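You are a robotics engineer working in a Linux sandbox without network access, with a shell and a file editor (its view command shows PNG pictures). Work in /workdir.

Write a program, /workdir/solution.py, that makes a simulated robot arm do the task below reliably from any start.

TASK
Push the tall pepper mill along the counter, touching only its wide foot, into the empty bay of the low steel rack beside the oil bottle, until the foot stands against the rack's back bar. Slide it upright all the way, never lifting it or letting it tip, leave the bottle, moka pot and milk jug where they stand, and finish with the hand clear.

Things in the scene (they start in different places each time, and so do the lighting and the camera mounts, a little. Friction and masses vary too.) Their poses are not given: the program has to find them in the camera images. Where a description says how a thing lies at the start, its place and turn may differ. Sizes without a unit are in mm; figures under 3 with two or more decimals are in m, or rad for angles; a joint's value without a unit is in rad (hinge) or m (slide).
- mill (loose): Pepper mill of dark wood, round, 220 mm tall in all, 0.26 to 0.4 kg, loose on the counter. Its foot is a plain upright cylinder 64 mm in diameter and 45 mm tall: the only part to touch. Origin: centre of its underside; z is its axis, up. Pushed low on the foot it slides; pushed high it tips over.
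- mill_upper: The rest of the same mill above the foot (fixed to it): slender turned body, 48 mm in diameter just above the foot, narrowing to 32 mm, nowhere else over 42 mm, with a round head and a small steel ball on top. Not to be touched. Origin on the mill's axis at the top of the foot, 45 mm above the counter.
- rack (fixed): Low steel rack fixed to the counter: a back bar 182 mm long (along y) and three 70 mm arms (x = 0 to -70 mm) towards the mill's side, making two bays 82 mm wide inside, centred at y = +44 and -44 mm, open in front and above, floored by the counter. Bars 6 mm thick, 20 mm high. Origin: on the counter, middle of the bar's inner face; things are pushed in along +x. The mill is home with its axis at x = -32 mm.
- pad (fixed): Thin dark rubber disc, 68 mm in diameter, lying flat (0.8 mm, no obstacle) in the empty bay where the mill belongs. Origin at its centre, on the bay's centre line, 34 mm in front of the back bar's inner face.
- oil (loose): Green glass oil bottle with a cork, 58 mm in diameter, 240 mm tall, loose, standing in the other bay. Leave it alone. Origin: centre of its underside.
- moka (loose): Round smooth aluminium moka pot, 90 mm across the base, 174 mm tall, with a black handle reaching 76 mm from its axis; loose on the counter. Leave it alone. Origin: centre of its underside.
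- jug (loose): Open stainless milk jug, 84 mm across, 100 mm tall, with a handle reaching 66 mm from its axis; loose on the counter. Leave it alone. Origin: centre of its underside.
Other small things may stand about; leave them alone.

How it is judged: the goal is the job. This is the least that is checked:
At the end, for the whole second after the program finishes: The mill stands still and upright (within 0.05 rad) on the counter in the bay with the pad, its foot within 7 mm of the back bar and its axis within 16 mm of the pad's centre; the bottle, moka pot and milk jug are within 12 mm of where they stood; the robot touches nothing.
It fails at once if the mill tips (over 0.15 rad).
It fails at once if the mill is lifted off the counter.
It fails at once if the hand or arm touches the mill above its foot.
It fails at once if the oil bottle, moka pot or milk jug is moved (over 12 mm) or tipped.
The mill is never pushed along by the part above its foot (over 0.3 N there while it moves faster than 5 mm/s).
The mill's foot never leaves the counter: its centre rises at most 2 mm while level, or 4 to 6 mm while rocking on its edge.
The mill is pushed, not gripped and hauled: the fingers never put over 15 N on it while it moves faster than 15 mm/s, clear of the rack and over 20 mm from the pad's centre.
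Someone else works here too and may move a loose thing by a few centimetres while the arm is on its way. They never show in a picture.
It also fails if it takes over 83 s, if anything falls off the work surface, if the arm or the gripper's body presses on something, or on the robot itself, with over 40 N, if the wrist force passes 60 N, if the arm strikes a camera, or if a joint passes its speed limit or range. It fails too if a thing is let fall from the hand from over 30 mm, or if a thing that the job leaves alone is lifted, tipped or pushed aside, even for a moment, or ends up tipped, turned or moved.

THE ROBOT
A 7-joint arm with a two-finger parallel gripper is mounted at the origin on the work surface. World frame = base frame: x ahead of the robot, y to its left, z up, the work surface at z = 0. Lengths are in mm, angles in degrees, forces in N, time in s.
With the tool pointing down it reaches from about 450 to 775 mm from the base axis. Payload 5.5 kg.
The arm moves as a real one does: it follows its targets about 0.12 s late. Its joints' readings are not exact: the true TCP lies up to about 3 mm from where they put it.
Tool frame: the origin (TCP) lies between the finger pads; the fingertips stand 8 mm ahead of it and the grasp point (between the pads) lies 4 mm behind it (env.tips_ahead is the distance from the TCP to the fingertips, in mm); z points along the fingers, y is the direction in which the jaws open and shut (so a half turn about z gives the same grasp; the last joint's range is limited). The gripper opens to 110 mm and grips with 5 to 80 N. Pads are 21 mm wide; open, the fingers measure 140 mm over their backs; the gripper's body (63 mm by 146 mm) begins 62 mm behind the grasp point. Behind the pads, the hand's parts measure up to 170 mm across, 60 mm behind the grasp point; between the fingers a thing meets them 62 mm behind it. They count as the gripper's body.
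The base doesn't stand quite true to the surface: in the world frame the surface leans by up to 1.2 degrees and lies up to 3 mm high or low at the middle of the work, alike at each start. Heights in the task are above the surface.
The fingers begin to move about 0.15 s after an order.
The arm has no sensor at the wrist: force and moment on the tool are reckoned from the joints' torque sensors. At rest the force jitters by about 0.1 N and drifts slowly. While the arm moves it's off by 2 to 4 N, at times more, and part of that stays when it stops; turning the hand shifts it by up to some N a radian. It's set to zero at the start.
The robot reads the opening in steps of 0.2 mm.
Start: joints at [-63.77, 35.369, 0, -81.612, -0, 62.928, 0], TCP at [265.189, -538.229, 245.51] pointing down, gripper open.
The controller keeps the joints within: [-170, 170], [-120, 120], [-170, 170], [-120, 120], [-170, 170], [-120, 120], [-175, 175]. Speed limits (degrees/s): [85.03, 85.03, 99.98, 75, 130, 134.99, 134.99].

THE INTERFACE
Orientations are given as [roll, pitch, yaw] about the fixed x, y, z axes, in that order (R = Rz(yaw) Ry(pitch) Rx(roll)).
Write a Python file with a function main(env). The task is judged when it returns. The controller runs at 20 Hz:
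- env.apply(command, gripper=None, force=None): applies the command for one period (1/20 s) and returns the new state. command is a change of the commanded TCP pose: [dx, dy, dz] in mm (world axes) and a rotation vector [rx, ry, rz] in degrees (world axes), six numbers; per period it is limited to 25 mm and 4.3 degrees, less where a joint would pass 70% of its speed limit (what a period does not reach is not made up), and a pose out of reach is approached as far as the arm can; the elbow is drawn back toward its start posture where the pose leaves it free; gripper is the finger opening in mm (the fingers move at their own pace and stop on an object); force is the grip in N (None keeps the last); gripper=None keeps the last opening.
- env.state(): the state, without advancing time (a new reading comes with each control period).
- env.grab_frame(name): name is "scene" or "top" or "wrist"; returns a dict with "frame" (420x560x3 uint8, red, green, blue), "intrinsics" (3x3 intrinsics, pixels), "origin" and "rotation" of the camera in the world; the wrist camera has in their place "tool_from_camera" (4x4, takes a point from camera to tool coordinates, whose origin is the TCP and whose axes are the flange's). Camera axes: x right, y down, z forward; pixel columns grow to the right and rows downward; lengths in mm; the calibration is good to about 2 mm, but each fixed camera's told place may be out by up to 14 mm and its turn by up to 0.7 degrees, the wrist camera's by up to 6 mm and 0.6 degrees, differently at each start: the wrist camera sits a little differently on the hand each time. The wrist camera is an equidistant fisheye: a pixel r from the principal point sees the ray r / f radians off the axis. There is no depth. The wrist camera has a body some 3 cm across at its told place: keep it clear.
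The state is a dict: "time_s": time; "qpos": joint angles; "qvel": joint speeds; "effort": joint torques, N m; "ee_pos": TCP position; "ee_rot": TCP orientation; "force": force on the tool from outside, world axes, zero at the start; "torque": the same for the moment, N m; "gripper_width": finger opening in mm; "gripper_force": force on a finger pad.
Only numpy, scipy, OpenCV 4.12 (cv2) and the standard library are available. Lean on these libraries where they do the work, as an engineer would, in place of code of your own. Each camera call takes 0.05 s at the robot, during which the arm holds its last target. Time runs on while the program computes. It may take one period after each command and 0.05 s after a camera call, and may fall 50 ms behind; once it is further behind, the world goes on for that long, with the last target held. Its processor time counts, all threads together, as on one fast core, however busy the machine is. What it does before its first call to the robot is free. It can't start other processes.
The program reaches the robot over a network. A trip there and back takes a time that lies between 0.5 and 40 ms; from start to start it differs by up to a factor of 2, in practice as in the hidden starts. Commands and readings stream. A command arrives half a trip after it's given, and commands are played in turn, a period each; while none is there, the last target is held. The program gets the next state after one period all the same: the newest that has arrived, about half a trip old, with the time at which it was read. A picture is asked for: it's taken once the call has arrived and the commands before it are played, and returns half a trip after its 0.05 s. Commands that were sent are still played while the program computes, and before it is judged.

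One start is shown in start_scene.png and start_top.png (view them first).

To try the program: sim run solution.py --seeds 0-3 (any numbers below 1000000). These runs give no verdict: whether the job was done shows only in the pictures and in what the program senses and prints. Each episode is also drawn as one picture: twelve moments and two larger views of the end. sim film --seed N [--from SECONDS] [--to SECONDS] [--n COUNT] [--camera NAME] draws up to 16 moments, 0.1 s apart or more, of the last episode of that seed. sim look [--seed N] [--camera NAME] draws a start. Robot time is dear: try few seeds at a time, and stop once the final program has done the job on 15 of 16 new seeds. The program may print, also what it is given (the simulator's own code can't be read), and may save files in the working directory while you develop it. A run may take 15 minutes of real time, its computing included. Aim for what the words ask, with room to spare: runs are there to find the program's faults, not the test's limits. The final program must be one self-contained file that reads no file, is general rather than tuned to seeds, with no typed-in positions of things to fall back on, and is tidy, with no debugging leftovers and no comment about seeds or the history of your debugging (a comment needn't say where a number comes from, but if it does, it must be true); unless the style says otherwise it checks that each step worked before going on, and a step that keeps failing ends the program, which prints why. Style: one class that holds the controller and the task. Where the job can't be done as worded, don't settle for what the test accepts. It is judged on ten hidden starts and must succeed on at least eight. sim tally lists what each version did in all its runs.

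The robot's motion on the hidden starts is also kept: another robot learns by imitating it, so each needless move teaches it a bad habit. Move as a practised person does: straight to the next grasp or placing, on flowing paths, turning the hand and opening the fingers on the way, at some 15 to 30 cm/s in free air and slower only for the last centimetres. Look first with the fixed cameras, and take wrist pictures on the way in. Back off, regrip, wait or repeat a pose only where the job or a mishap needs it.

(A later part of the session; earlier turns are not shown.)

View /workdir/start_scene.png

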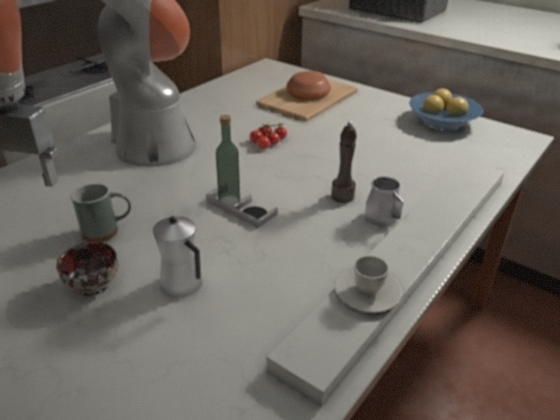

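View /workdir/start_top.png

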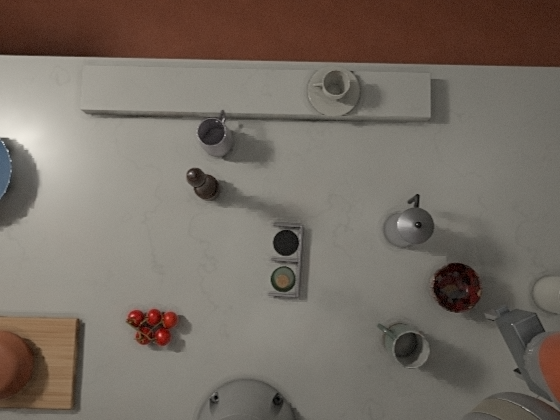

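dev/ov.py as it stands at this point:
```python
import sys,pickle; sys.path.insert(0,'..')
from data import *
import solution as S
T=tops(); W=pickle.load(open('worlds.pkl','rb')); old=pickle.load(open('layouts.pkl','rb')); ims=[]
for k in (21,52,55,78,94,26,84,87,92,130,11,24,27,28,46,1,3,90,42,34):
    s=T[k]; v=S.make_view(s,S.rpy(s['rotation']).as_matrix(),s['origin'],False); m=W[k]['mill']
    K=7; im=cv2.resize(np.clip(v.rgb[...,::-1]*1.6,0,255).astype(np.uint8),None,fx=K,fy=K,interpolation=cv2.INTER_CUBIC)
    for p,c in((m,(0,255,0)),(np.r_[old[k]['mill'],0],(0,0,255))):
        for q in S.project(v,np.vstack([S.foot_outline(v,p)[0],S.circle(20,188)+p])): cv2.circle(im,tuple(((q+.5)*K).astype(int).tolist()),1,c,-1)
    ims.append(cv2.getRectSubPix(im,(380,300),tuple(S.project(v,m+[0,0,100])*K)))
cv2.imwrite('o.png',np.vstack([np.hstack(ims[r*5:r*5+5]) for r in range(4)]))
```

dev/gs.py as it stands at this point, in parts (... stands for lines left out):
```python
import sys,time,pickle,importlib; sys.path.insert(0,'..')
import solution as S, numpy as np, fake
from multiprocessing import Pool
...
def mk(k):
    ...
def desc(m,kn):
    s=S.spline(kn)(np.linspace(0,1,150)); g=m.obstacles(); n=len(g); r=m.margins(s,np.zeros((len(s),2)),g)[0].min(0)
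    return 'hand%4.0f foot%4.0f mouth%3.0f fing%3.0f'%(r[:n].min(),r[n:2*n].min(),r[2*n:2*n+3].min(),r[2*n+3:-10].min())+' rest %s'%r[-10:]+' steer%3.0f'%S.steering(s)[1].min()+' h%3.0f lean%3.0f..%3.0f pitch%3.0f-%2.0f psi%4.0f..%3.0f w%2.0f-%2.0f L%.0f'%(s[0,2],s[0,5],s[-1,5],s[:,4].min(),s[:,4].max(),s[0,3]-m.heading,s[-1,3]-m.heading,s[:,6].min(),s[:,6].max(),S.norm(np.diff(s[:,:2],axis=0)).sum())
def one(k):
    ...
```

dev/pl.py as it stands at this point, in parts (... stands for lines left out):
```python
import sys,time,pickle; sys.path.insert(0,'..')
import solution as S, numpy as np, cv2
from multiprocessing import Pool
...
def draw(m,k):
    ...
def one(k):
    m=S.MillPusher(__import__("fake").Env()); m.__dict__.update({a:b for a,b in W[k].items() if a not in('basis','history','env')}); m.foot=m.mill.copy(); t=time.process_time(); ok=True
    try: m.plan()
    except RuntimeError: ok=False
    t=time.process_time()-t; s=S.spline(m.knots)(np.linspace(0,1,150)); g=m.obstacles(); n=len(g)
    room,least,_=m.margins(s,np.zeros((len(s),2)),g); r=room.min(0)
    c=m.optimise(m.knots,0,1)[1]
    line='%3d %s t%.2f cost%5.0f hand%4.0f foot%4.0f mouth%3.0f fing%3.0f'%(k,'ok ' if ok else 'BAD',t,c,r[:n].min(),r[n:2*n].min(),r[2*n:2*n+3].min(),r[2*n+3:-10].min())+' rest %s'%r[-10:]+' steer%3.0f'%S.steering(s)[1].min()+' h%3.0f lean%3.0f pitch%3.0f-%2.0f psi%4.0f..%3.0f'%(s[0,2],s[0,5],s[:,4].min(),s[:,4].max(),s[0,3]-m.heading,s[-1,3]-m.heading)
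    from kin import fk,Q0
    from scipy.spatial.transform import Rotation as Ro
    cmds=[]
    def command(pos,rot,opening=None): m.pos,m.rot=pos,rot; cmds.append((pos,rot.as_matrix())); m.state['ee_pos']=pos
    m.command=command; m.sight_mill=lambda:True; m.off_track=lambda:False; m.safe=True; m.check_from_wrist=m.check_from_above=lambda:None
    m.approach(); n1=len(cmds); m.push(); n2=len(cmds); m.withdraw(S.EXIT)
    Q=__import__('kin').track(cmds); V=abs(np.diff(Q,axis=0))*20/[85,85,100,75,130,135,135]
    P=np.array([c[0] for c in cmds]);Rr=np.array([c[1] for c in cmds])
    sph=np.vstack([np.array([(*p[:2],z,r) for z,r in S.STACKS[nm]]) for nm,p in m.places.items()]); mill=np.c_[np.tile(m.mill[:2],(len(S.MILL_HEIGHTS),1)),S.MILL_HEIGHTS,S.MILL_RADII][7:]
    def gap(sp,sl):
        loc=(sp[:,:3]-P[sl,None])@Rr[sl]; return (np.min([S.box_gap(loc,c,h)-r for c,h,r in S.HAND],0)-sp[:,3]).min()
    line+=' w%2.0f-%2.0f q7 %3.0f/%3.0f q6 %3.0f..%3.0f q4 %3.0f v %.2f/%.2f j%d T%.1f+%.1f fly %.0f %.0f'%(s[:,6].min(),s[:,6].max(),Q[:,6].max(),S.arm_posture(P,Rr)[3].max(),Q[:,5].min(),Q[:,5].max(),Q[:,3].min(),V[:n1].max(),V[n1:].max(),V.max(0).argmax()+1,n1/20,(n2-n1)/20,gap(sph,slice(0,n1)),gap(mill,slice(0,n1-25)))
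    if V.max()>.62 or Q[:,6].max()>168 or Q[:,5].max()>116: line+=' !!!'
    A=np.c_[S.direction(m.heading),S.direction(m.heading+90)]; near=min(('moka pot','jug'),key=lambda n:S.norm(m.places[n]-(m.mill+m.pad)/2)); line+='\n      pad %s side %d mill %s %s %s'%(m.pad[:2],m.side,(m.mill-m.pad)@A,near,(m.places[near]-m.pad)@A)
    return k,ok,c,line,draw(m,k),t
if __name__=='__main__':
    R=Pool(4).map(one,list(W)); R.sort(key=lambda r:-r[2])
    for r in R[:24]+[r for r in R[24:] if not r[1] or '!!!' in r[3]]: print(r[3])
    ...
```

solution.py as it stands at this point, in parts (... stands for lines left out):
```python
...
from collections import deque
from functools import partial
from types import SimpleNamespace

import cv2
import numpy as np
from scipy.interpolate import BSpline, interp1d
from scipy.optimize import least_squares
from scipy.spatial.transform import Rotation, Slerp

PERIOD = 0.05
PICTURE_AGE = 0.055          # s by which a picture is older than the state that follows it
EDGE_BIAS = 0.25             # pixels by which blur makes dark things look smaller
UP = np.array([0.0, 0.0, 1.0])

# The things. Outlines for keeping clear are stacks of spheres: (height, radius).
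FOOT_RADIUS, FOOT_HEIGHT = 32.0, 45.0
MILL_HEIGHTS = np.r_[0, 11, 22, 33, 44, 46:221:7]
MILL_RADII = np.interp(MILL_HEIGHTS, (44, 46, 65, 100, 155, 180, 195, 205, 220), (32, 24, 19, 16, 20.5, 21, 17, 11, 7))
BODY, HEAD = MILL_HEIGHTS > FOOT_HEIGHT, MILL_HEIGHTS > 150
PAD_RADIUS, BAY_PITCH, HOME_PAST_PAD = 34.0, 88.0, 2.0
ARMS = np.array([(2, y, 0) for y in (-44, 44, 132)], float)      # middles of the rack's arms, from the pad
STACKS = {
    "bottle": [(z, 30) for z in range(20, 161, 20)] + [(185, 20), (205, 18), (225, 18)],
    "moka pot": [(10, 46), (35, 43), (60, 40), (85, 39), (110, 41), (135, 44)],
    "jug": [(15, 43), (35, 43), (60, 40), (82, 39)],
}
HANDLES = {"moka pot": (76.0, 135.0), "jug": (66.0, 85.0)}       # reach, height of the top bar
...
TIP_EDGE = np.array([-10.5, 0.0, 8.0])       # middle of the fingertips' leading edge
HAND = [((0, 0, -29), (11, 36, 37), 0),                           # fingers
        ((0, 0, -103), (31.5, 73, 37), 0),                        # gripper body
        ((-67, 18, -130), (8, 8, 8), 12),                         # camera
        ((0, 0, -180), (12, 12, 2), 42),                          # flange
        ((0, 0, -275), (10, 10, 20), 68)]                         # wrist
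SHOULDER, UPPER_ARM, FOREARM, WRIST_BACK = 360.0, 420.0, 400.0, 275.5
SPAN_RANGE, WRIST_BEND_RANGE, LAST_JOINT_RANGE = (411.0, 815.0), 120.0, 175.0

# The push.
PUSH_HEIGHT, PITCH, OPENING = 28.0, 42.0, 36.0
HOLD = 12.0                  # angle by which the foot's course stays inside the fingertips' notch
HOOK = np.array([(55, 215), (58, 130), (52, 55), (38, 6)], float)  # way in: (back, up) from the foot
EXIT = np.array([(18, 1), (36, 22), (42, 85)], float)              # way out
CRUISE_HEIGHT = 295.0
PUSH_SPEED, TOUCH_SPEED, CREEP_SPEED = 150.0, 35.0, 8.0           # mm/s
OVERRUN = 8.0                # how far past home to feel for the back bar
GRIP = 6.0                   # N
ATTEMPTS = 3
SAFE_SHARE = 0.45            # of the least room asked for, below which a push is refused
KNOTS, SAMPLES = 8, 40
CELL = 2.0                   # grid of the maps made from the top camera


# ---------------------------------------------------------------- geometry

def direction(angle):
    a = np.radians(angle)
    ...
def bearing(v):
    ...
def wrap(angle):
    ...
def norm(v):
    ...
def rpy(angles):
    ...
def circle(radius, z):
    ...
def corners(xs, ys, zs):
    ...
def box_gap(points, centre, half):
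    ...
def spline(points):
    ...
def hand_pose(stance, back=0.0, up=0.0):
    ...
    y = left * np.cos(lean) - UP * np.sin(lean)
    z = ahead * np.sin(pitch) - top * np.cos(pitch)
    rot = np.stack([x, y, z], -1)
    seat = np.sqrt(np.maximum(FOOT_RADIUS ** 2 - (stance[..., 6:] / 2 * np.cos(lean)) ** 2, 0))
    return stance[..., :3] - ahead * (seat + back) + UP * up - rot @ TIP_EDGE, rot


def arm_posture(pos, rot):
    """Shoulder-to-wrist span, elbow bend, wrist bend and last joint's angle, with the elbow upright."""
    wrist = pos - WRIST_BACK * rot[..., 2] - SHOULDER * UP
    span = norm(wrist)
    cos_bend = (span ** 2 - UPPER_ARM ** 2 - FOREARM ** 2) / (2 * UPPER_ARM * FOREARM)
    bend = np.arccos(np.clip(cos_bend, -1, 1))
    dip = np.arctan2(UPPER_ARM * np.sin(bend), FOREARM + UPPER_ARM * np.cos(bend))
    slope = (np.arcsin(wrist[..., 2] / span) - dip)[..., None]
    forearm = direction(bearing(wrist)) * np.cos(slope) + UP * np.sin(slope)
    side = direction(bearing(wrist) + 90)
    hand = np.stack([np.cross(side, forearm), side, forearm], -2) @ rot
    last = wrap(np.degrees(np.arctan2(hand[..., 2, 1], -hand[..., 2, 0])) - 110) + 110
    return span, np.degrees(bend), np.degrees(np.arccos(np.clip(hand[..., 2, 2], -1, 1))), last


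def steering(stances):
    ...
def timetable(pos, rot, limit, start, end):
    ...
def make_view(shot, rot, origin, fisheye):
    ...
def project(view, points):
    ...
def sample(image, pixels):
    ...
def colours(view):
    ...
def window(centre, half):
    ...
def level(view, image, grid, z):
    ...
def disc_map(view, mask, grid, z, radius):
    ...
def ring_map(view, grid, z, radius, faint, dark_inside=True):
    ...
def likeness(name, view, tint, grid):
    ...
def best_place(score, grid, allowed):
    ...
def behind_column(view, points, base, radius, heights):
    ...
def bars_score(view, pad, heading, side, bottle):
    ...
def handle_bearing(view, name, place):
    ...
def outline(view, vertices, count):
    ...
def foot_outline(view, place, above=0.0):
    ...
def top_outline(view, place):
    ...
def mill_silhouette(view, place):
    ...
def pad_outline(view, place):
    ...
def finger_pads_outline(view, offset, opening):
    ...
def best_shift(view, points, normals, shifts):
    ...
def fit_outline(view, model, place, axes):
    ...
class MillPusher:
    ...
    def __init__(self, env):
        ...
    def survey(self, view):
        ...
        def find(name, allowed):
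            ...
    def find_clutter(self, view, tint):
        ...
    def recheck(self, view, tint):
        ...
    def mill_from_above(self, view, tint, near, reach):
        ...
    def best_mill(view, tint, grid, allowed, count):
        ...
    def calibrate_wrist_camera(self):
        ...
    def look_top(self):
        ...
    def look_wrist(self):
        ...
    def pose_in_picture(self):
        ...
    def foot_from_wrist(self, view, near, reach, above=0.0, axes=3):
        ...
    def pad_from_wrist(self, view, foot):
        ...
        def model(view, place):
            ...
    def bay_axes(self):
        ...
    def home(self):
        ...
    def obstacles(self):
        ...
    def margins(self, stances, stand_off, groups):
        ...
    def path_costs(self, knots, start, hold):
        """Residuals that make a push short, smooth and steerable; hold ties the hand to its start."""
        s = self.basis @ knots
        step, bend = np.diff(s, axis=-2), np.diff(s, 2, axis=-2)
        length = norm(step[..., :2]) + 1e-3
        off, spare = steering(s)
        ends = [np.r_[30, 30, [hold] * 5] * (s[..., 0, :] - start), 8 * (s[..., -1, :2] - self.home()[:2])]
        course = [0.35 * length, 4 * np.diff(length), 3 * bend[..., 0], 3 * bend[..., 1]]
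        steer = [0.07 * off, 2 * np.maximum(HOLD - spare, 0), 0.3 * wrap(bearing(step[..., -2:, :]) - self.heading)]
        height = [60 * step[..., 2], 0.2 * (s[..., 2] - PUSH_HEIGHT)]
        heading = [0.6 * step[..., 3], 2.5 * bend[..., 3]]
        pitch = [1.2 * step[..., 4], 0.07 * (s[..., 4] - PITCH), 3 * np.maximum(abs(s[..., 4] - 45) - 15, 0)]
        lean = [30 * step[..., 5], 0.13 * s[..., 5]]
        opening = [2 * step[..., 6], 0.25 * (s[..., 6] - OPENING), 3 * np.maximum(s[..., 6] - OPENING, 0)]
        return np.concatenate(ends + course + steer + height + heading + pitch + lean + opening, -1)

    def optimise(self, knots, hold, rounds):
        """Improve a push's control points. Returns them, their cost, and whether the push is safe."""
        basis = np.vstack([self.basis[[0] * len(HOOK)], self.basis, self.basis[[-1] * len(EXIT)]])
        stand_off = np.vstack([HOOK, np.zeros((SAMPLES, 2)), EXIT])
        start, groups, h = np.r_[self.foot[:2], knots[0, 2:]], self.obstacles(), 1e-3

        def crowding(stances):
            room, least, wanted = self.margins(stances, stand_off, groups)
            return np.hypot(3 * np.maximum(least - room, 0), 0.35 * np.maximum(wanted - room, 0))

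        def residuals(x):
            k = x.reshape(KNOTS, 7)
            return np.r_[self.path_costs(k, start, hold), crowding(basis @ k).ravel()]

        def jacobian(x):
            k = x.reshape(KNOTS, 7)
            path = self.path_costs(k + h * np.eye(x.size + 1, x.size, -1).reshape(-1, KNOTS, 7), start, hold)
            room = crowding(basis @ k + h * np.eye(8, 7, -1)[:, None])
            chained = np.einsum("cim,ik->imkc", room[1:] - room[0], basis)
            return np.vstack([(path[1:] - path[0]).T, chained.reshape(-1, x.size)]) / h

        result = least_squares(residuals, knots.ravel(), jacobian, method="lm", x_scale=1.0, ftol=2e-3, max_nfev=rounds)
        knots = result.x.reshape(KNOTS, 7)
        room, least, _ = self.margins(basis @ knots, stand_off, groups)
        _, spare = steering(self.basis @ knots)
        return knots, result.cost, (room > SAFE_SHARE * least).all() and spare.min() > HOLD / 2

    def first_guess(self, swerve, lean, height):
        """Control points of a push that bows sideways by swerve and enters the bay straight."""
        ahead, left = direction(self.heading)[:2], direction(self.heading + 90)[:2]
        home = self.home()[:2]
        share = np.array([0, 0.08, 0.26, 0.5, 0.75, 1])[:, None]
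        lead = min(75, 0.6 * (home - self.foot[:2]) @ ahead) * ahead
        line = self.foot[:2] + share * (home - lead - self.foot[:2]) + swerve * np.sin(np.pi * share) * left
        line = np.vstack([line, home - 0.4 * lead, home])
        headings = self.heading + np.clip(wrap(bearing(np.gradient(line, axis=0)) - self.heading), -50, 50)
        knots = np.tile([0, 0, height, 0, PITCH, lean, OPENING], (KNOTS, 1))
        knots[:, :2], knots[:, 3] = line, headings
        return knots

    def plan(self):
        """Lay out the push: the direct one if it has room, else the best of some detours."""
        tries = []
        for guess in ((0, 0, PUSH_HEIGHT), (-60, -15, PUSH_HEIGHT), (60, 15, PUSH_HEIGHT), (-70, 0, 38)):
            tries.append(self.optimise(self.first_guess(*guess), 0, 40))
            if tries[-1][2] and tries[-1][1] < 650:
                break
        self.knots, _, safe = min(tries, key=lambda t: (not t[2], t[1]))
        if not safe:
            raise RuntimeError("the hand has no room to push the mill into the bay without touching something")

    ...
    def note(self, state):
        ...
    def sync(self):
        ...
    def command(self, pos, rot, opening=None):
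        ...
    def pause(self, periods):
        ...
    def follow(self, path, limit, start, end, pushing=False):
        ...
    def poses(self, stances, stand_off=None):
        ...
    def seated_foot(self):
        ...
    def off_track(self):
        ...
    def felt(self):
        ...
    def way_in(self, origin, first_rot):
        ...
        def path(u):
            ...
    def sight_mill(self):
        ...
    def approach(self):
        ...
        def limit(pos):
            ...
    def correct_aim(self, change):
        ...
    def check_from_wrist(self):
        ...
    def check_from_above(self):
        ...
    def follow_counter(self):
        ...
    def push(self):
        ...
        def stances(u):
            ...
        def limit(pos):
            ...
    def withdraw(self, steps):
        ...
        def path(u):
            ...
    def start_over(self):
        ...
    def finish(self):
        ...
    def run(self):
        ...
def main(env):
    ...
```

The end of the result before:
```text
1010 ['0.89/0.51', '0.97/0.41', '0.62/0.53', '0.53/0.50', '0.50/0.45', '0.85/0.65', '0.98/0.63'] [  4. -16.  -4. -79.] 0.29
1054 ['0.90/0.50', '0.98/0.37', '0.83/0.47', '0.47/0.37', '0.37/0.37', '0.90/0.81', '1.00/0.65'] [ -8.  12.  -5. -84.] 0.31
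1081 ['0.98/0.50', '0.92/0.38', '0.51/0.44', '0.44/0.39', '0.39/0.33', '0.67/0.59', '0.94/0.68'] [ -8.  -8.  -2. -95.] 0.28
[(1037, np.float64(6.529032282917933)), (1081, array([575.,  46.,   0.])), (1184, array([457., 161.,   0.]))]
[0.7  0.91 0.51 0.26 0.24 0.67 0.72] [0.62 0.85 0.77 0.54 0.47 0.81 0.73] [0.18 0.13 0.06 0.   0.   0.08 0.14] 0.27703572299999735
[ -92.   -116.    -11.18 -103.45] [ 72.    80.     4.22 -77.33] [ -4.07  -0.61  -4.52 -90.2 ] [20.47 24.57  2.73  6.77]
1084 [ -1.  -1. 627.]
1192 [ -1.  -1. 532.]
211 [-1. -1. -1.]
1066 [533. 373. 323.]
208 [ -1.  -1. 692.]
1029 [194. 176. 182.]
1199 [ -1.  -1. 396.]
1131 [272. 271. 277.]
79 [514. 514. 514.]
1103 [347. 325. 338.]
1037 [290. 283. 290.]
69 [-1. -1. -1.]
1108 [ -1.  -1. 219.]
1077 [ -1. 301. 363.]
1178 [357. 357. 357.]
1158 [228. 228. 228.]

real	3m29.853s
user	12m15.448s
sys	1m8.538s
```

```bash
cd /workdir/dev && cat > gs2.py <<'E'
import sys,time,pickle; sys.path.insert(0,'..')
import numpy as np, types, fake
from multiprocessing import Pool
np.set_printoptions(precision=0,suppress=True,linewidth=220)
W=pickle.load(open('worlds.pkl','rb')); SRC=open('../solution.py').read()
K=[1084,1192,211,1066,208,1029,1199,1131,79,1103,1037,69,1108,1077,1178,1158,101,1006,1070]
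def mod(reps):
    s=SRC
    for a,b in reps: assert a in s,a; s=s.replace(a,b)
    S=types.ModuleType('S'); exec(s,S.__dict__); return S
NM='tipz body upper cam rim spanlo spanhi q6lo q6hi q7'.split()
def one(a):
    k,reps,N=a; S=mod(reps); m=S.MillPusher(fake.Env()); m.__dict__.update({a:b for a,b in W[k].items() if a not in('basis','history','env')}); m.foot=m.mill.copy()
    rng=np.random.default_rng(0); R=[]
    for i in range(N):
        gs=(rng.uniform(-200,200),rng.uniform(-30,30),rng.uniform(28,37)); kn=m.first_guess(*gs); kn[:,4]=p=rng.uniform(25,65); d=rng.uniform(-40,40); kn[:,3]+=d
        kn,c,ok=m.optimise(kn,0,120); R.append((not ok,c,kn,np.r_[gs,p,d]))
    R.sort(key=lambda r:r[:2]); b=R[0]; kn=b[2]; g=m.obstacles(); n=len(g)
    basis=np.vstack([m.basis[[0]*4],m.basis,m.basis[[-1]*3]]); so=np.vstack([S.HOOK,np.zeros((S.SAMPLES,2)),S.EXIT]); room,least,_=m.margins(basis@kn,so,g); s=m.basis@kn
    nm=['hand']*n+['mill']*n+['mouth']*3+['fing']*(len(least)-2*n-13)+NM; v={}
    for i,j in np.argwhere(room<.45*least): v.setdefault(nm[j],[]).append((room[i,j],i))
    return k,not b[0],'%4d %s n%2d c%5.0f steer%3.0f'%(k,'BAD' if b[0] else 'ok ',sum(not r[0] for r in R),b[1],S.steering(s)[1].min())+' h%3.0f lean%3.0f..%3.0f pitch%3.0f-%2.0f psi%4.0f..%3.0f w%2.0f-%2.0f L%.0f '%(s[0,2],s[0,5],s[-1,5],s[:,4].min(),s[:,4].max(),s[0,3]-m.heading,s[-1,3]-m.heading,s[:,6].min(),s[:,6].max(),S.norm(np.diff(s[:,:2],axis=0)).sum())+' '.join('%s %.0f@%d'%(a,*min(x)) for a,x in v.items())+' %s'%b[3]
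def go(name,reps,N=16,show=True):
    R=Pool(4).map(one,[(k,reps,N) for k in K],1); print('==',name,sum(r[1] for r in R),[r[0] for r in R if not r[1]])
    if show:
        for r in R: print(r[2])
STIFF=("np.hypot(3 * np.maximum(least - room, 0),","np.hypot(3 * np.maximum(least - room, 0) + 15 * np.maximum(0.7 * least - room, 0),")
LEAN=("30 * step[..., 5]","4 * step[..., 5]")
if __name__=='__main__':
    go('base',[]); go('stiff+lean',[STIFF,LEAN])
    go('stiff+lean+hook',[STIFF,LEAN,("[(55, 215), (58, 130), (52, 55), (38, 6)]","[(40, 215), (36, 130), (30, 55), (22, 6)]"),("[(18, 1), (36, 22), (42, 85)]","[(8, 2), (14, 22), (16, 60)]")])
E
time OMP_NUM_THREADS=1 python3 gs2.py
```

```text
== base 5 [1084, 1192, 211, 1066, 208, 1029, 1199, 1131, 79, 1103, 1037, 69, 1108, 1158]
1084 BAD n 0 c16663 steer -3 h 38 lean  1..  1 pitch 37-68 psi   9.. 52 w27-38 L385 mouth -10@41 hand -16@43 fing -1@43 [-189.  -23.   34.   51.    9.]
1192 BAD n 0 c 7698 steer  0 h 35 lean-12..-13 pitch 39-60 psi  33.. 41 w17-34 L266 mouth -6@41 hand -6@43 fing -2@44 [75. -7. 29. 54.  2.]
 211 BAD n 0 c11073 steer-26 h 30 lean-22..-19 pitch 27-39 psi  14.. -7 w29-46 L159 hand -0@4 mouth -2@7 [-76.  -1.  36.  62. -11.]
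1066 BAD n 0 c 8041 steer  9 h 31 lean 36.. 32 pitch 12-30 psi-106.. 24 w25-27 L346 q7 -9@0 upper 7@4 [-140.   -3.   35.   34.  -36.]
 208 BAD n 0 c 6144 steer  6 h 35 lean-10..-11 pitch 46-65 psi  11.. 40 w11-34 L399 mill 4@40 mouth -10@41 hand -3@43 fing -2@43 [75. -7. 29. 54.  2.]
1029 BAD n 0 c 3752 steer 10 h 31 lean 31.. 27 pitch 22-32 psi-106.. -1 w27-34 L385 q7 -3@0 [-140.   -3.   35.   34.  -36.]
1199 BAD n 0 c 5371 steer -6 h 32 lean 22.. 18 pitch 24-60 psi  37.. 37 w30-41 L280 mouth 1@8 hand 3@43 [ 69. -18.  36.  40. -32.]
1131 BAD n 0 c 3201 steer  3 h 33 lean 16.. 12 pitch 27-44 psi  45..  8 w36-39 L257 hand 3@38 [ 55. -14.  28.  26.  25.]
  79 BAD n 0 c 3387 steer 11 h 34 lean-17..-18 pitch 28-34 psi  25.. -6 w29-33 L499 hand -2@35 mouth 0@35 [-189.  -23.   34.   51.    9.]
1103 BAD n 0 c 3467 steer 11 h 31 lean 30.. 28 pitch 16-33 psi -92.. 21 w28-30 L351 q7 -3@0 [-38. -18.  29.  48. -16.]
1037 BAD n 0 c 3431 steer  5 h 35 lean-12.. -8 pitch 32-45 psi  32.. -9 w36-38 L357  [115. -16.  36.  27. -13.]
  69 BAD n 0 c 1728 steer  8 h 34 lean -9.. -9 pitch 40-59 psi -20.. 27 w17-36 L312 mouth 3@39 fing -0@42 hand 3@43 [-189.  -23.   34.   51.    9.]
1108 BAD n 0 c 1264 steer 10 h 35 lean-10..-10 pitch 43-55 psi  12.. 28 w18-35 L215 mouth 3@40 fing 2@43 [ 69. -18.  36.  40. -32.]
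1077 ok  n 1 c 1152 steer  9 h 34 lean-11..-11 pitch 39-55 psi -18.. 25 w19-36 L305  [-38. -18.  29.  48. -16.]
1178 ok  n 7 c 1522 steer 10 h 31 lean-12..-12 pitch 32-36 psi  51..-20 w36-36 L465  [165.   6.  35.  47.  35.]
1158 BAD n 0 c 3583 steer 12 h 31 lean 13.. 13 pitch 12-35 psi -71.. -3 w31-36 L240 spanhi 2@0 upper 8@4 [-76.  -1.  36.  62. -11.]
 101 ok  n 5 c 1359 steer 10 h 30 lean-21..-23 pitch 27-32 psi   3.. -1 w34-36 L283  [-38. -18.  29.  48. -16.]
1006 ok  n 8 c  934 steer 11 h 31 lean-14..-14 pitch 31-37 psi  69..-21 w36-36 L341  [126. -30.  36.  26.  18.]
1070 ok  n 7 c 1468 steer  9 h 31 lean-16..-14 pitch 30-37 psi -25..  2 w34-37 L442  [-76.  -1.  36.  62. -11.]
== stiff+lean 12 [1084, 1192, 211, 1066, 208, 1199, 1158]
1084 BAD n 0 c85978 steer-20 h 37 lean-14..  5 pitch 30-76 psi   4.. 63 w 9-39 L344 mouth 3@42 hand 0@43 fing 1@43 [-189.  -23.   34.   51.    9.]
1192 BAD n 0 c28232 steer -8 h 38 lean -3.. -5 pitch 49-72 psi  -9.. 51 w 9-39 L275 hand 3@43 fing 2@43 [-76.  -1.  36.  62. -11.]
 211 BAD n 0 c15990 steer-32 h 30 lean-25..  3 pitch 23-45 psi  15.. -4 w25-48 L160  [ 69. -18.  36.  40. -32.]
1066 BAD n 0 c 4949 steer  1 h 32 lean 55.. 17 pitch 13-37 psi-118.. 16 w16-36 L440  [-130.   22.   33.   37.   -6.]
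 208 BAD n 0 c34478 steer -4 h 38 lean -0..  8 pitch 47-75 psi  17.. 48 w10-37 L432 mill 0@41 mouth -1@42 fing 2@43 [-76.  -1.  36.  62. -11.]
1029 ok  n 1 c 2147 steer 10 h 32 lean 46.. 11 pitch 25-35 psi-105..  4 w20-36 L300  [-140.   -3.   35.   34.  -36.]
1199 BAD n 0 c 5688 steer -9 h 31 lean 28.. 18 pitch 23-62 psi  44.. 36 w26-39 L276  [52. 26. 32. 63. -0.]
1131 ok  n 5 c 1460 steer  9 h 30 lean 26..-11 pitch 28-48 psi  54.. -3 w36-37 L258  [ 29. -11.  33.  39.  -9.]
  79 ok  n 1 c 7360 steer  6 h 35 lean -4..-17 pitch 24-55 psi  16..-27 w23-37 L509  [-76.  -1.  36.  62. -11.]
1103 ok  n 3 c 2682 steer  9 h 32 lean 51.. 14 pitch 20-42 psi-110..  1 w18-36 L380  [-140.   -3.   35.   34.  -36.]
1037 ok  n 4 c 1880 steer  9 h 31 lean-20..  1 pitch 29-40 psi  26.. -5 w36-37 L352  [115. -16.  36.  27. -13.]
  69 ok  n 2 c 2449 steer  6 h 38 lean -2.. 10 pitch 55-67 psi  -8.. 31 w29-37 L312  [-47.  30.  37.  52.  12.]
1108 ok  n 5 c 1624 steer  7 h 37 lean -0..-10 pitch 50-58 psi  32.. 28 w16-36 L218  [75. -7. 29. 54.  2.]
1077 ok  n 5 c 1314 steer  9 h 33 lean-16..-11 pitch 35-55 psi -25.. 25 w17-36 L306  [-189.  -23.   34.   51.    9.]
1178 ok  n 3 c 1529 steer 10 h 31 lean-12..-10 pitch 30-37 psi  51..-18 w36-36 L454  [115. -16.  36.  27. -13.]
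1158 BAD n 0 c12303 steer  5 h 31 lean 12.. -9 pitch 10-42 psi -70..-36 w 3-37 L347  [-140.   -3.   35.   34.  -36.]
 101 ok  n 4 c  998 steer 11 h 31 lean-12..-25 pitch 27-42 psi  -2.. -1 w35-36 L291  [-189.  -23.   34.   51.    9.]
1006 ok  n 4 c  903 steer 11 h 31 lean-13..-14 pitch 30-36 psi  70..-22 w36-36 L343  [156. -16.  34.  28.  27.]
1070 ok  n 6 c 1296 steer  9 h 29 lean-23.. -8 pitch 27-44 psi -34..  5 w36-37 L447  [-76.  -1.  36.  62. -11.]
== stiff+lean+hook 12 [1084, 1192, 211, 1066, 208, 1199, 79]
1084 BAD n 0 c154991 steer-74 h 31 lean 10..-25 pitch 15-59 psi  51.. -6 w18-47 L744 hand 2@39 q6lo 2@40 mouth -5@40 [165.   6.  35.  47.  35.]
1192 BAD n 0 c29864 steer-15 h 37 lean -8.. -5 pitch 47-71 psi  26.. 51 w 5-39 L250 hand 3@43 [75. -7. 29. 54.  2.]
 211 BAD n 0 c13844 steer-31 h 30 lean-28..-12 pitch 22-39 psi  12..-12 w17-48 L160  [ 69. -18.  36.  40. -32.]
1066 BAD n 0 c 4428 steer  4 h 31 lean 53.. 23 pitch 16-33 psi-126.. 19 w20-36 L378  [-130.   22.   33.   37.   -6.]
 208 BAD n 0 c35133 steer-34 h 36 lean -2.. -1 pitch 52-78 psi  18.. 46 w-11-36 L415 mill 1@40 mouth -2@40 [75. -7. 29. 54.  2.]
1029 ok  n 2 c 2048 steer 11 h 31 lean 43.. 17 pitch 26-38 psi-104.. -7 w21-36 L313  [-130.   22.   33.   37.   -6.]
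1199 BAD n 0 c11261 steer-11 h 35 lean 13..  9 pitch 27-65 psi  29.. 33 w 7-46 L279  [165.   6.  35.  47.  35.]
1131 ok  n 7 c 1398 steer  9 h 30 lean 26.. -9 pitch 28-48 psi  55.. -4 w35-37 L259  [52. 26. 32. 63. -0.]
  79 BAD n 0 c 7622 steer  0 h 37 lean  2..-18 pitch 23-60 psi  26.. -9 w12-36 L508  [-30.   7.  37.  63.  -3.]
1103 ok  n 4 c 2255 steer 11 h 31 lean 50.. 15 pitch 20-41 psi-101..  3 w18-36 L370  [ 29. -11.  33.  39.  -9.]
1037 ok  n 3 c 2138 steer  8 h 32 lean-21.. -9 pitch 28-40 psi  26..-36 w36-37 L340  [115. -16.  36.  27. -13.]
  69 ok  n 1 c 3672 steer  7 h 38 lean -0..  9 pitch 55-68 psi  -9.. 33 w21-38 L305  [-30.   7.  37.  63.  -3.]
1108 ok  n 4 c 3203 steer  9 h 35 lean -8..-23 pitch 21-50 psi  19.. -3 w18-36 L221  [ 69. -18.  36.  40. -32.]
1077 ok  n 6 c  935 steer 11 h 31 lean -7..-23 pitch 29-47 psi -16.. -2 w36-36 L298  [-30.   7.  37.  63.  -3.]
1178 ok  n 5 c 1451 steer 10 h 31 lean-13..-10 pitch 30-38 psi  51..-15 w36-36 L456  [115. -16.  36.  27. -13.]
1158 ok  n 1 c 4893 steer  9 h 32 lean 12.. -4 pitch 13-37 psi -70..-36 w17-38 L312  [-140.   -3.   35.   34.  -36.]
 101 ok  n 3 c  898 steer 11 h 31 lean-13..-25 pitch 29-41 psi  14..  0 w34-36 L288  [-189.  -23.   34.   51.    9.]
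1006 ok  n 4 c  934 steer 11 h 31 lean-12..-16 pitch 30-36 psi  71..-18 w36-36 L350  [115. -16.  36.  27. -13.]
1070 ok  n 4 c 1071 steer 10 h 30 lean-23.. -6 pitch 28-44 psi -36..  5 w35-37 L434  [-47.  30.  37.  52.  12.]

real	0m42.888s
user	2m31.333s
sys	0m2.444s
```

```bash
cd /workdir && cp solution.py dev/v8.py && python3 - <<'E'
s=open('solution.py').read()
def rep(a,b):
    global s
    assert s.count(a)==1,(s.count(a),a)
    s=s.replace(a,b)
rep("from scipy.spatial.transform import Rotation, Slerp\n","from scipy.spatial.transform import Rotation, Slerp\nfrom scipy.stats import qmc\n")
rep("KNOTS, SAMPLES = 8, 40\n","KNOTS, SAMPLES, DETOURS = 8, 40, 48\n")
rep("30 * step[..., 5]","6 * step[..., 5]")
rep('''        basis = np.vstack([self.basis[[0] * len(HOOK)], self.basis, self.basis[[-1] * len(EXIT)]])
        stand_off = np.vstack([HOOK, np.zeros((SAMPLES, 2)), EXIT])
''','''        basis, stand_off = whole_move(self.basis)
''')
rep('''            return np.hypot(3 * np.maximum(least - room, 0), 0.35 * np.maximum(wanted - room, 0))
''','''            tight = 3 * np.maximum(least - room, 0) + 15 * np.maximum(0.7 * least - room, 0)
            return np.hypot(tight, 0.35 * np.maximum(wanted - room, 0))
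''')
rep('''        room, least, _ = self.margins(basis @ knots, stand_off, groups)
        _, spare''','''        room, least, _ = self.margins(*whole_move(spline(knots)(np.linspace(0, 1, 3 * SAMPLES))), groups)
        _, spare''')
rep('''def arm_posture(pos, rot):''','''def whole_move(rows):
    """The rows of a push, extended over the ways in and out, and the hand's (back, up) stand-off at each."""
    extended = np.vstack([rows[[0] * len(HOOK)], rows, rows[[-1] * len(EXIT)]])
    return extended, np.vstack([HOOK, np.zeros((len(rows), 2)), EXIT])


def arm_posture(pos, rot):''')
rep('''    def first_guess(self, swerve, lean, height):
        """Control points of a push that bows sideways by swerve and enters the bay straight."""''','''    def first_guess(self, swerve, height, turn, pitch, lean):
        """Control points of a push that bows sideways by swerve, with the hand turned off its course by turn."""''')
rep('''        knots = np.tile([0, 0, height, 0, PITCH, lean, OPENING], (KNOTS, 1))
        knots[:, :2], knots[:, 3] = line, headings
''','''        knots = np.tile([0, 0, height, 0, pitch, lean, OPENING], (KNOTS, 1))
        knots[:, :2], knots[:, 3] = line, headings + turn
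''')
rep('''        """Lay out the push: the direct one if it has room, else the best of some detours."""
        tries = []
        for guess in ((0, 0, PUSH_HEIGHT), (-60, -15, PUSH_HEIGHT), (60, 15, PUSH_HEIGHT), (-70, 0, 38)):
            tries.append(self.optimise(self.first_guess(*guess), 0, 40))
            if tries[-1][2] and tries[-1][1] < 650:
                break
        self.knots, _, safe = min(tries, key=lambda t: (not t[2], t[1]))
        if not safe:
''','''        """Lay out the push: the direct one if it has room, else a detour; the tighter, the longer the search."""
        spread = qmc.Halton(5, scramble=False).random(DETOURS + 1)[1:]
        detours = qmc.scale(spread, (-180, PUSH_HEIGHT, -35, 28, -35), (180, 38, 35, 65, 35))
        tries = []
        for guess in ((0, PUSH_HEIGHT, 0, PITCH, 0), *detours):
            tries.append(self.optimise(self.first_guess(*guess), 0, 80))
            self.knots, cost, safe = min(tries, key=lambda t: (not t[2], t[1]))
            if safe and cost < 550 + 80 * len(tries):
                break
        if not safe:
''')
open('solution.py','w').write(s)
E
cd dev; sed -i "s/lean%3.0f pitch/lean%3.0f..%3.0f pitch/; s/(s\[0,2\],s\[0,5\],s/(s[0,2],s[0,5],s[-1,5],s/; s/print('bad'/print('t pct',np.percentile([r[5] for r in R],[75,90,95,99,100])*10); print('bad'/; s/R\[:24\]+\[r for r in R\[24:\] if/R[:26]+[r for i,r in enumerate(R[26:]) if i%40==0 or/" pl.py; OMP_NUM_THREADS=1 python3 pl.py | grep -v "^      pad"
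```

View /workdir/dev/o.png

```text
1084 BAD t6.72 cost82612 hand   0 foot  17 mouth  1 fing  2 rest [ 16.   9.  41.  31.   4.  50. 134.  25.  48.   5.] steer-34 h 38 lean -0..  5 pitch 38-77 psi  15.. 63 w-2-38 q7 147/170 q6 -30.. 88 q4 -112 v 0.51/1.09 j3 T5.0+6.0 fly 48 49 !!!
1192 BAD t7.34 cost28673 hand   4 foot  16 mouth  4 fing -0 rest [ 13.  17.  33.  14.   6. 105. 200.  34.  56.   6.] steer-18 h 36 lean-13.. -5 pitch 31-71 psi  37.. 51 w 5-38 q7 180/170 q6 -17.. 64 q4 -103 v 0.57/2.55 j3 T4.9+5.5 fly 55 50 !!!
208 BAD t8.29 cost23188 hand   5 foot   4 mouth-13 fing  2 rest [ 16.  11.  53.  60.   5. 175.  21.  57.  19.  24.] steer  2 h 37 lean  3..  9 pitch 49-73 psi  27.. 46 w12-37 q7 141/152 q6  23.. 98 q4 -98 v 0.51/0.52 j4 T5.7+6.4 fly 40 44
211 BAD t9.05 cost12119 hand   4 foot  20 mouth  4 fing  8 rest [  5.  43.  18.  17.   5. 159. 153.  16.  53.   8.] steer-40 h 30 lean-27.. -5 pitch 23-43 psi  13..  1 w29-46 q7 148/167 q6  11.. 66 q4 -93 v 0.54/0.51 j1 T4.8+4.4 fly 6 50
 79 BAD t7.67 cost 7151 hand   2 foot  24 mouth  3 fing 20 rest [ 16.  41.  26.  17.   5.  22. 112.   4.  38.   6.] steer -1 h 36 lean -2..-24 pitch 25-56 psi  35.. -6 w17-36 q7 144/169 q6 -26.. 94 q4 -116 v 0.51/0.58 j6 T5.5+7.0 fly 57 45
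1066 BAD t9.09 cost 5477 hand   8 foot  20 mouth  6 fing  9 rest [  5.   8.  17.  47.   6. 119.   8.  48.  17.   7.] steer  5 h 31 lean 54.. 19 pitch 13-38 psi-122.. 10 w19-36 q7 171/168 q6  50..104 q4 -102 v 0.47/0.52 j4 T5.4+6.3 fly 14 56 !!!
1199 BAD t10.72 cost 5416 hand   7 foot  10 mouth  4 fing  3 rest [  6.  21.  20.  42.   5.   8. 245.  19.  65.   9.] steer -8 h 31 lean 28.. -9 pitch 23-61 psi  44.. 26 w14-39 q7 168/166 q6  13.. 67 q4 -119 v 0.55/0.73 j5 T4.2+5.2 fly 112 42 !!!
1158 ok  t7.88 cost 4315 hand   8 foot  27 mouth  5 fing  6 rest [  5.  11.  18.  47.   6. 243.   9.  66.  15.  10.] steer  8 h 31 lean 51.. 21 pitch 18-33 psi-102.. -8 w20-37 q7 170/168 q6  63..105 q4 -82 v 0.55/0.51 j4 T5.2+6.0 fly 84 56 !!!
 69 ok  t6.57 cost 3601 hand   6 foot  17 mouth  4 fing  3 rest [12. 13. 41. 33.  5. 49. 42. 14. 27.  9.] steer  6 h 38 lean -0.. 10 pitch 39-68 psi  -6.. 32 w30-37 q7 136/166 q6 -35..103 q4 -112 v 0.52/0.84 j6 T5.2+6.5 fly 39 46 !!!
1103 ok  t5.87 cost 3207 hand   7 foot  23 mouth  7 fing 11 rest [ 6. 11. 20. 49.  6. 61. 50. 43. 26. 16.] steer  9 h 31 lean 51.. 21 pitch 19-35 psi-107.. 16 w18-34 q7 170/167 q6  44..106 q4 -112 v 0.48/0.45 j4 T5.2+5.8 fly 62 56 !!!
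1108 ok  t5.17 cost 3119 hand   6 foot  23 mouth  4 fing  3 rest [ 13.  16.  58.  68.   5.  63. 255.  43.  57.  11.] steer  6 h 37 lean  2..  9 pitch 54-67 psi  39.. 36 w29-36 q7 181/164 q6  20.. 65 q4 -109 v 0.59/1.57 j5 T4.8+4.9 fly 41 48 !!!
1029 ok  t4.56 cost 2662 hand   6 foot  23 mouth  5 fing  7 rest [  6.  16.  24.  34.   7. 132.  97.  51.  36.   9.] steer 11 h 32 lean 45.. 14 pitch 24-40 psi-104..  6 w19-36 q7 170/168 q6  54..104 q4 -97 v 0.48/0.51 j4 T5.0+7.0 fly 7 58 !!!
1059 ok  t4.25 cost 2256 hand   6 foot  17 mouth  6 fing  8 rest [19. 57. 28. 13.  7. 59.  8. 40. 20. 10.] steer 10 h 37 lean  3..  5 pitch 28-42 psi  33.. -4 w33-36 q7 163/165 q6  38..100 q4 -112 v 0.47/0.51 j4 T4.9+7.8 fly 50 49
1037 ok  t3.51 cost 2230 hand   6 foot  23 mouth  5 fing  5 rest [ 9. 44. 28. 14.  6. 84. 15. 17. 18.  7.] steer  9 h 32 lean-20..  6 pitch 28-45 psi  25..  5 w36-37 q7 166/168 q6   9..102 q4 -107 v 0.57/0.51 j1 T4.8+7.3 fly 5 53
1131 ok  t4.65 cost 1793 hand   7 foot  10 mouth  5 fing  6 rest [  6.  39.  28.  15.   6.  10. 151.  20.  61.  27.] steer  9 h 31 lean 26.. -5 pitch 28-43 psi  53.. -3 w35-37 q7 155/148 q6   7.. 69 q4 -118 v 0.57/1.55 j7 T4.1+5.2 fly 69 42 !!!
1178 ok  t2.13 cost 1568 hand   6 foot  22 mouth  6 fing  5 rest [11. 49. 30. 13.  8. 69. 25.  9. 26.  7.] steer 10 h 32 lean-12..-10 pitch 30-37 psi  51..-24 w36-37 q7 157/168 q6  -9.. 93 q4 -116 v 0.61/0.52 j1 T4.8+7.8 fly 6 58
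1077 ok  t1.36 cost 1322 hand   7 foot  21 mouth  4 fing  3 rest [12. 26. 37. 22.  7. 68. 56. 15. 36.  8.] steer 10 h 34 lean-10..-11 pitch 35-56 psi -16.. 25 w15-36 q7 142/168 q6 -11..100 q4 -109 v 0.52/0.65 j6 T5.3+5.8 fly 41 46 !!!
1070 ok  t2.41 cost 1249 hand  19 foot   7 mouth  7 fing  5 rest [ 8. 45. 26. 14.  9. 61. 17. 22. 27.  8.] steer  9 h 29 lean-21.. -9 pitch 27-40 psi -32..  7 w34-37 q7 163/167 q6   4.. 92 q4 -110 v 0.52/0.52 j4 T5.3+6.9 fly 61 44
101 ok  t1.06 cost 1018 hand   7 foot  37 mouth  5 fing  6 rest [  7.  41.  27.  22.   7. 116. 144.   8.  54.   8.] steer 10 h 31 lean-15..-25 pitch 27-39 psi  -6.. -1 w35-36 q7 150/167 q6  -8.. 80 q4 -100 v 0.51/0.52 j6 T4.9+5.2 fly 55 46
1006 ok  t0.88 cost  964 hand   8 foot  31 mouth  5 fing  8 rest [ 10.  41.  31.  13.   9. 100.  21.   8.  30.  11.] steer 11 h 32 lean-14..-12 pitch 31-43 psi  69.. -1 w33-36 q7 143/166 q6  -8.. 88 q4 -111 v 0.59/0.52 j1 T5.1+6.7 fly 8 62
1025 ok  t0.82 cost  880 hand   8 foot  14 mouth  5 fing  3 rest [ 12.  33.  31.  14.   7. 108.  45.  34.  34.   7.] steer 10 h 33 lean-16..-11 pitch 30-51 psi -18.. 23 w20-36 q7 155/168 q6  26.. 97 q4 -104 v 0.52/0.51 j4 T5.4+5.6 fly 82 45
 23 ok  t0.50 cost  840 hand   6 foot  23 mouth  5 fing  4 rest [ 11.  27.  45.  40.   7. 137. 128.  36.  53.   8.] steer  8 h 34 lean-10..-16 pitch 42-52 psi  22.. 23 w21-34 q7 147/167 q6  26.. 79 q4 -96 v 0.48/0.48 j4 T5.2+5.2 fly 39 47
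 55 ok  t0.95 cost  722 hand   8 foot  16 mouth  6 fing  8 rest [ 13.  42.  31.  14.   8. 152.  74.  52.  28.   9.] steer 11 h 33 lean-15.. -4 pitch 30-51 psi -10..  1 w36-36 q7 162/166 q6  55.. 91 q4 -94 v 0.51/0.45 j4 T4.7+4.8 fly 5 47
 46 ok  t0.26 cost  630 hand   8 foot  26 mouth  5 fing  3 rest [ 11.  28.  48.  46.   8. 118. 136.  35.  49.  12.] steer  9 h 34 lean -8..-10 pitch 45-55 psi   7.. 21 w22-36 q7 144/164 q6  18.. 85 q4 -100 v 0.51/0.37 j4 T5.2+5.2 fly 41 46
 10 ok  t0.26 cost  626 hand   9 foot  31 mouth  6 fing  9 rest [  7.  42.  31.  21.   9. 101. 173.  12.  61.  10.] steer 11 h 30 lean-14..-22 pitch 29-37 psi   7..  2 w33-36 q7 148/165 q6  -2.. 74 q4 -103 v 0.51/0.44 j1 T4.8+5.2 fly 46 47
 59 ok  t0.23 cost  608 hand  23 foot  27 mouth  6 fing  5 rest [12. 51. 35. 21. 16. 30. 28. 41. 29. 12.] steer 12 h 28 lean -4..  1 pitch 35-44 psi  14.. -6 w33-36 q7 146/163 q6  34.. 94 q4 -116 v 0.52/0.45 j4 T5.7+6.8 fly 81 46
1136 ok  t0.21 cost  581 hand   8 foot  26 mouth  5 fing  3 rest [ 15.  55.  31.  28.   8. 214.  21.  43.  27.  61.] steer 10 h 33 lean  9.. 16 pitch 29-37 psi  32..-20 w22-36 q7 111/114 q6  45.. 97 q4 -87 v 0.49/0.51 j4 T4.8+5.2 fly 41 46
1109 ok  t0.09 cost  392 hand  16 foot  34 mouth  6 fing  6 rest [ 11.  53.  37.  24.  13.  44. 156.  17.  73.  15.] steer 13 h 29 lean -5.. -8 pitch 36-38 psi  27.. -2 w35-36 q7 158/160 q6  -1.. 64 q4 -113 v 0.58/0.65 j1 T4.8+6.0 fly 106 49 !!!
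1010 ok  t0.08 cost  387 hand  19 foot  22 mouth  6 fing  5 rest [13. 54. 36. 24. 17. 41. 62. 37. 37. 16.] steer 11 h 28 lean -0..  0 pitch 35-43 psi -13.. -5 w35-36 q7 142/159 q6  23..102 q4 -116 v 0.52/0.38 j4 T5.5+6.3 fly 43 45
 84 ok  t0.03 cost  323 hand  25 foot  20 mouth  7 fing  5 rest [ 13.  55.  44.  40.  17. 151. 188.  39.  53.  30.] steer 33 h 28 lean -0.. -0 pitch 42-42 psi  12..  4 w36-36 q7 142/145 q6  34.. 85 q4 -101 v 0.49/0.29 j1 T5.2+6.2 fly 150 45
1182 ok  t0.06 cost  266 hand  15 foot  36 mouth  6 fing  7 rest [  9.  46.  36.  23.  11. 102. 144.  16.  68.  15.] steer 12 h 30 lean-11..-14 pitch 35-39 psi  33.. -4 w35-36 q7 151/160 q6  -5.. 64 q4 -103 v 0.60/0.73 j3 T4.8+4.8 fly 49 51 !!!
1045 ok  t0.03 cost  257 hand  27 foot  28 mouth  9 fing  7 rest [ 13.  54.  45.  40.  17. 132. 117.  41.  41.  29.] steer 34 h 28 lean  0..  0 pitch 42-43 psi  -4.. -1 w36-36 q7 141/146 q6  34.. 96 q4 -99 v 0.52/0.31 j4 T5.2+6.0 fly 49 45
1017 ok  t0.03 cost  209 hand  26 foot  26 mouth  8 fing  6 rest [ 13.  53.  45.  41.  17. 110. 139.  41.  44.  26.] steer 34 h 28 lean  0..  0 pitch 42-43 psi  -6.. -2 w36-36 q7 143/149 q6  34.. 94 q4 -103 v 0.51/0.32 j4 T5.0+5.7 fly 57 45
109 ok  t0.09 cost  175 hand  24 foot  22 mouth  8 fing  7 rest [ 13.  55.  39.  29.  17. 124.  67.  44.  36.  27.] steer 25 h 28 lean -1.. -1 pitch 38-41 psi -10..  1 w36-36 q7 140/148 q6  40..103 q4 -100 v 0.52/0.35 j4 T5.2+5.3 fly 40 46
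 61 ok  t0.14 cost  138 hand  32 foot  29 mouth  7 fing  5 rest [ 12.  52.  44.  41.  16.  28. 249.  33.  72.  16.] steer 13 h 28 lean  2..  1 pitch 42-43 psi  17..  3 w35-36 q7 158/159 q6  27.. 68 q4 -116 v 0.60/0.30 j1 T4.4+5.0 fly 162 48
1054 ok  t0.04 cost  101 hand  23 foot  22 mouth  8 fing  6 rest [ 13.  54.  45.  40.  17.  41. 233.  37.  55.  16.] steer 32 h 28 lean -0.. -0 pitch 42-42 psi -11..  2 w36-36 q7 150/159 q6  26.. 85 q4 -116 v 0.53/0.38 j1 T4.5+4.8 fly 54 47
t pct [  1.   3.  16.  82. 107.]
bad 7 334 median t 0.06198413950000026
```

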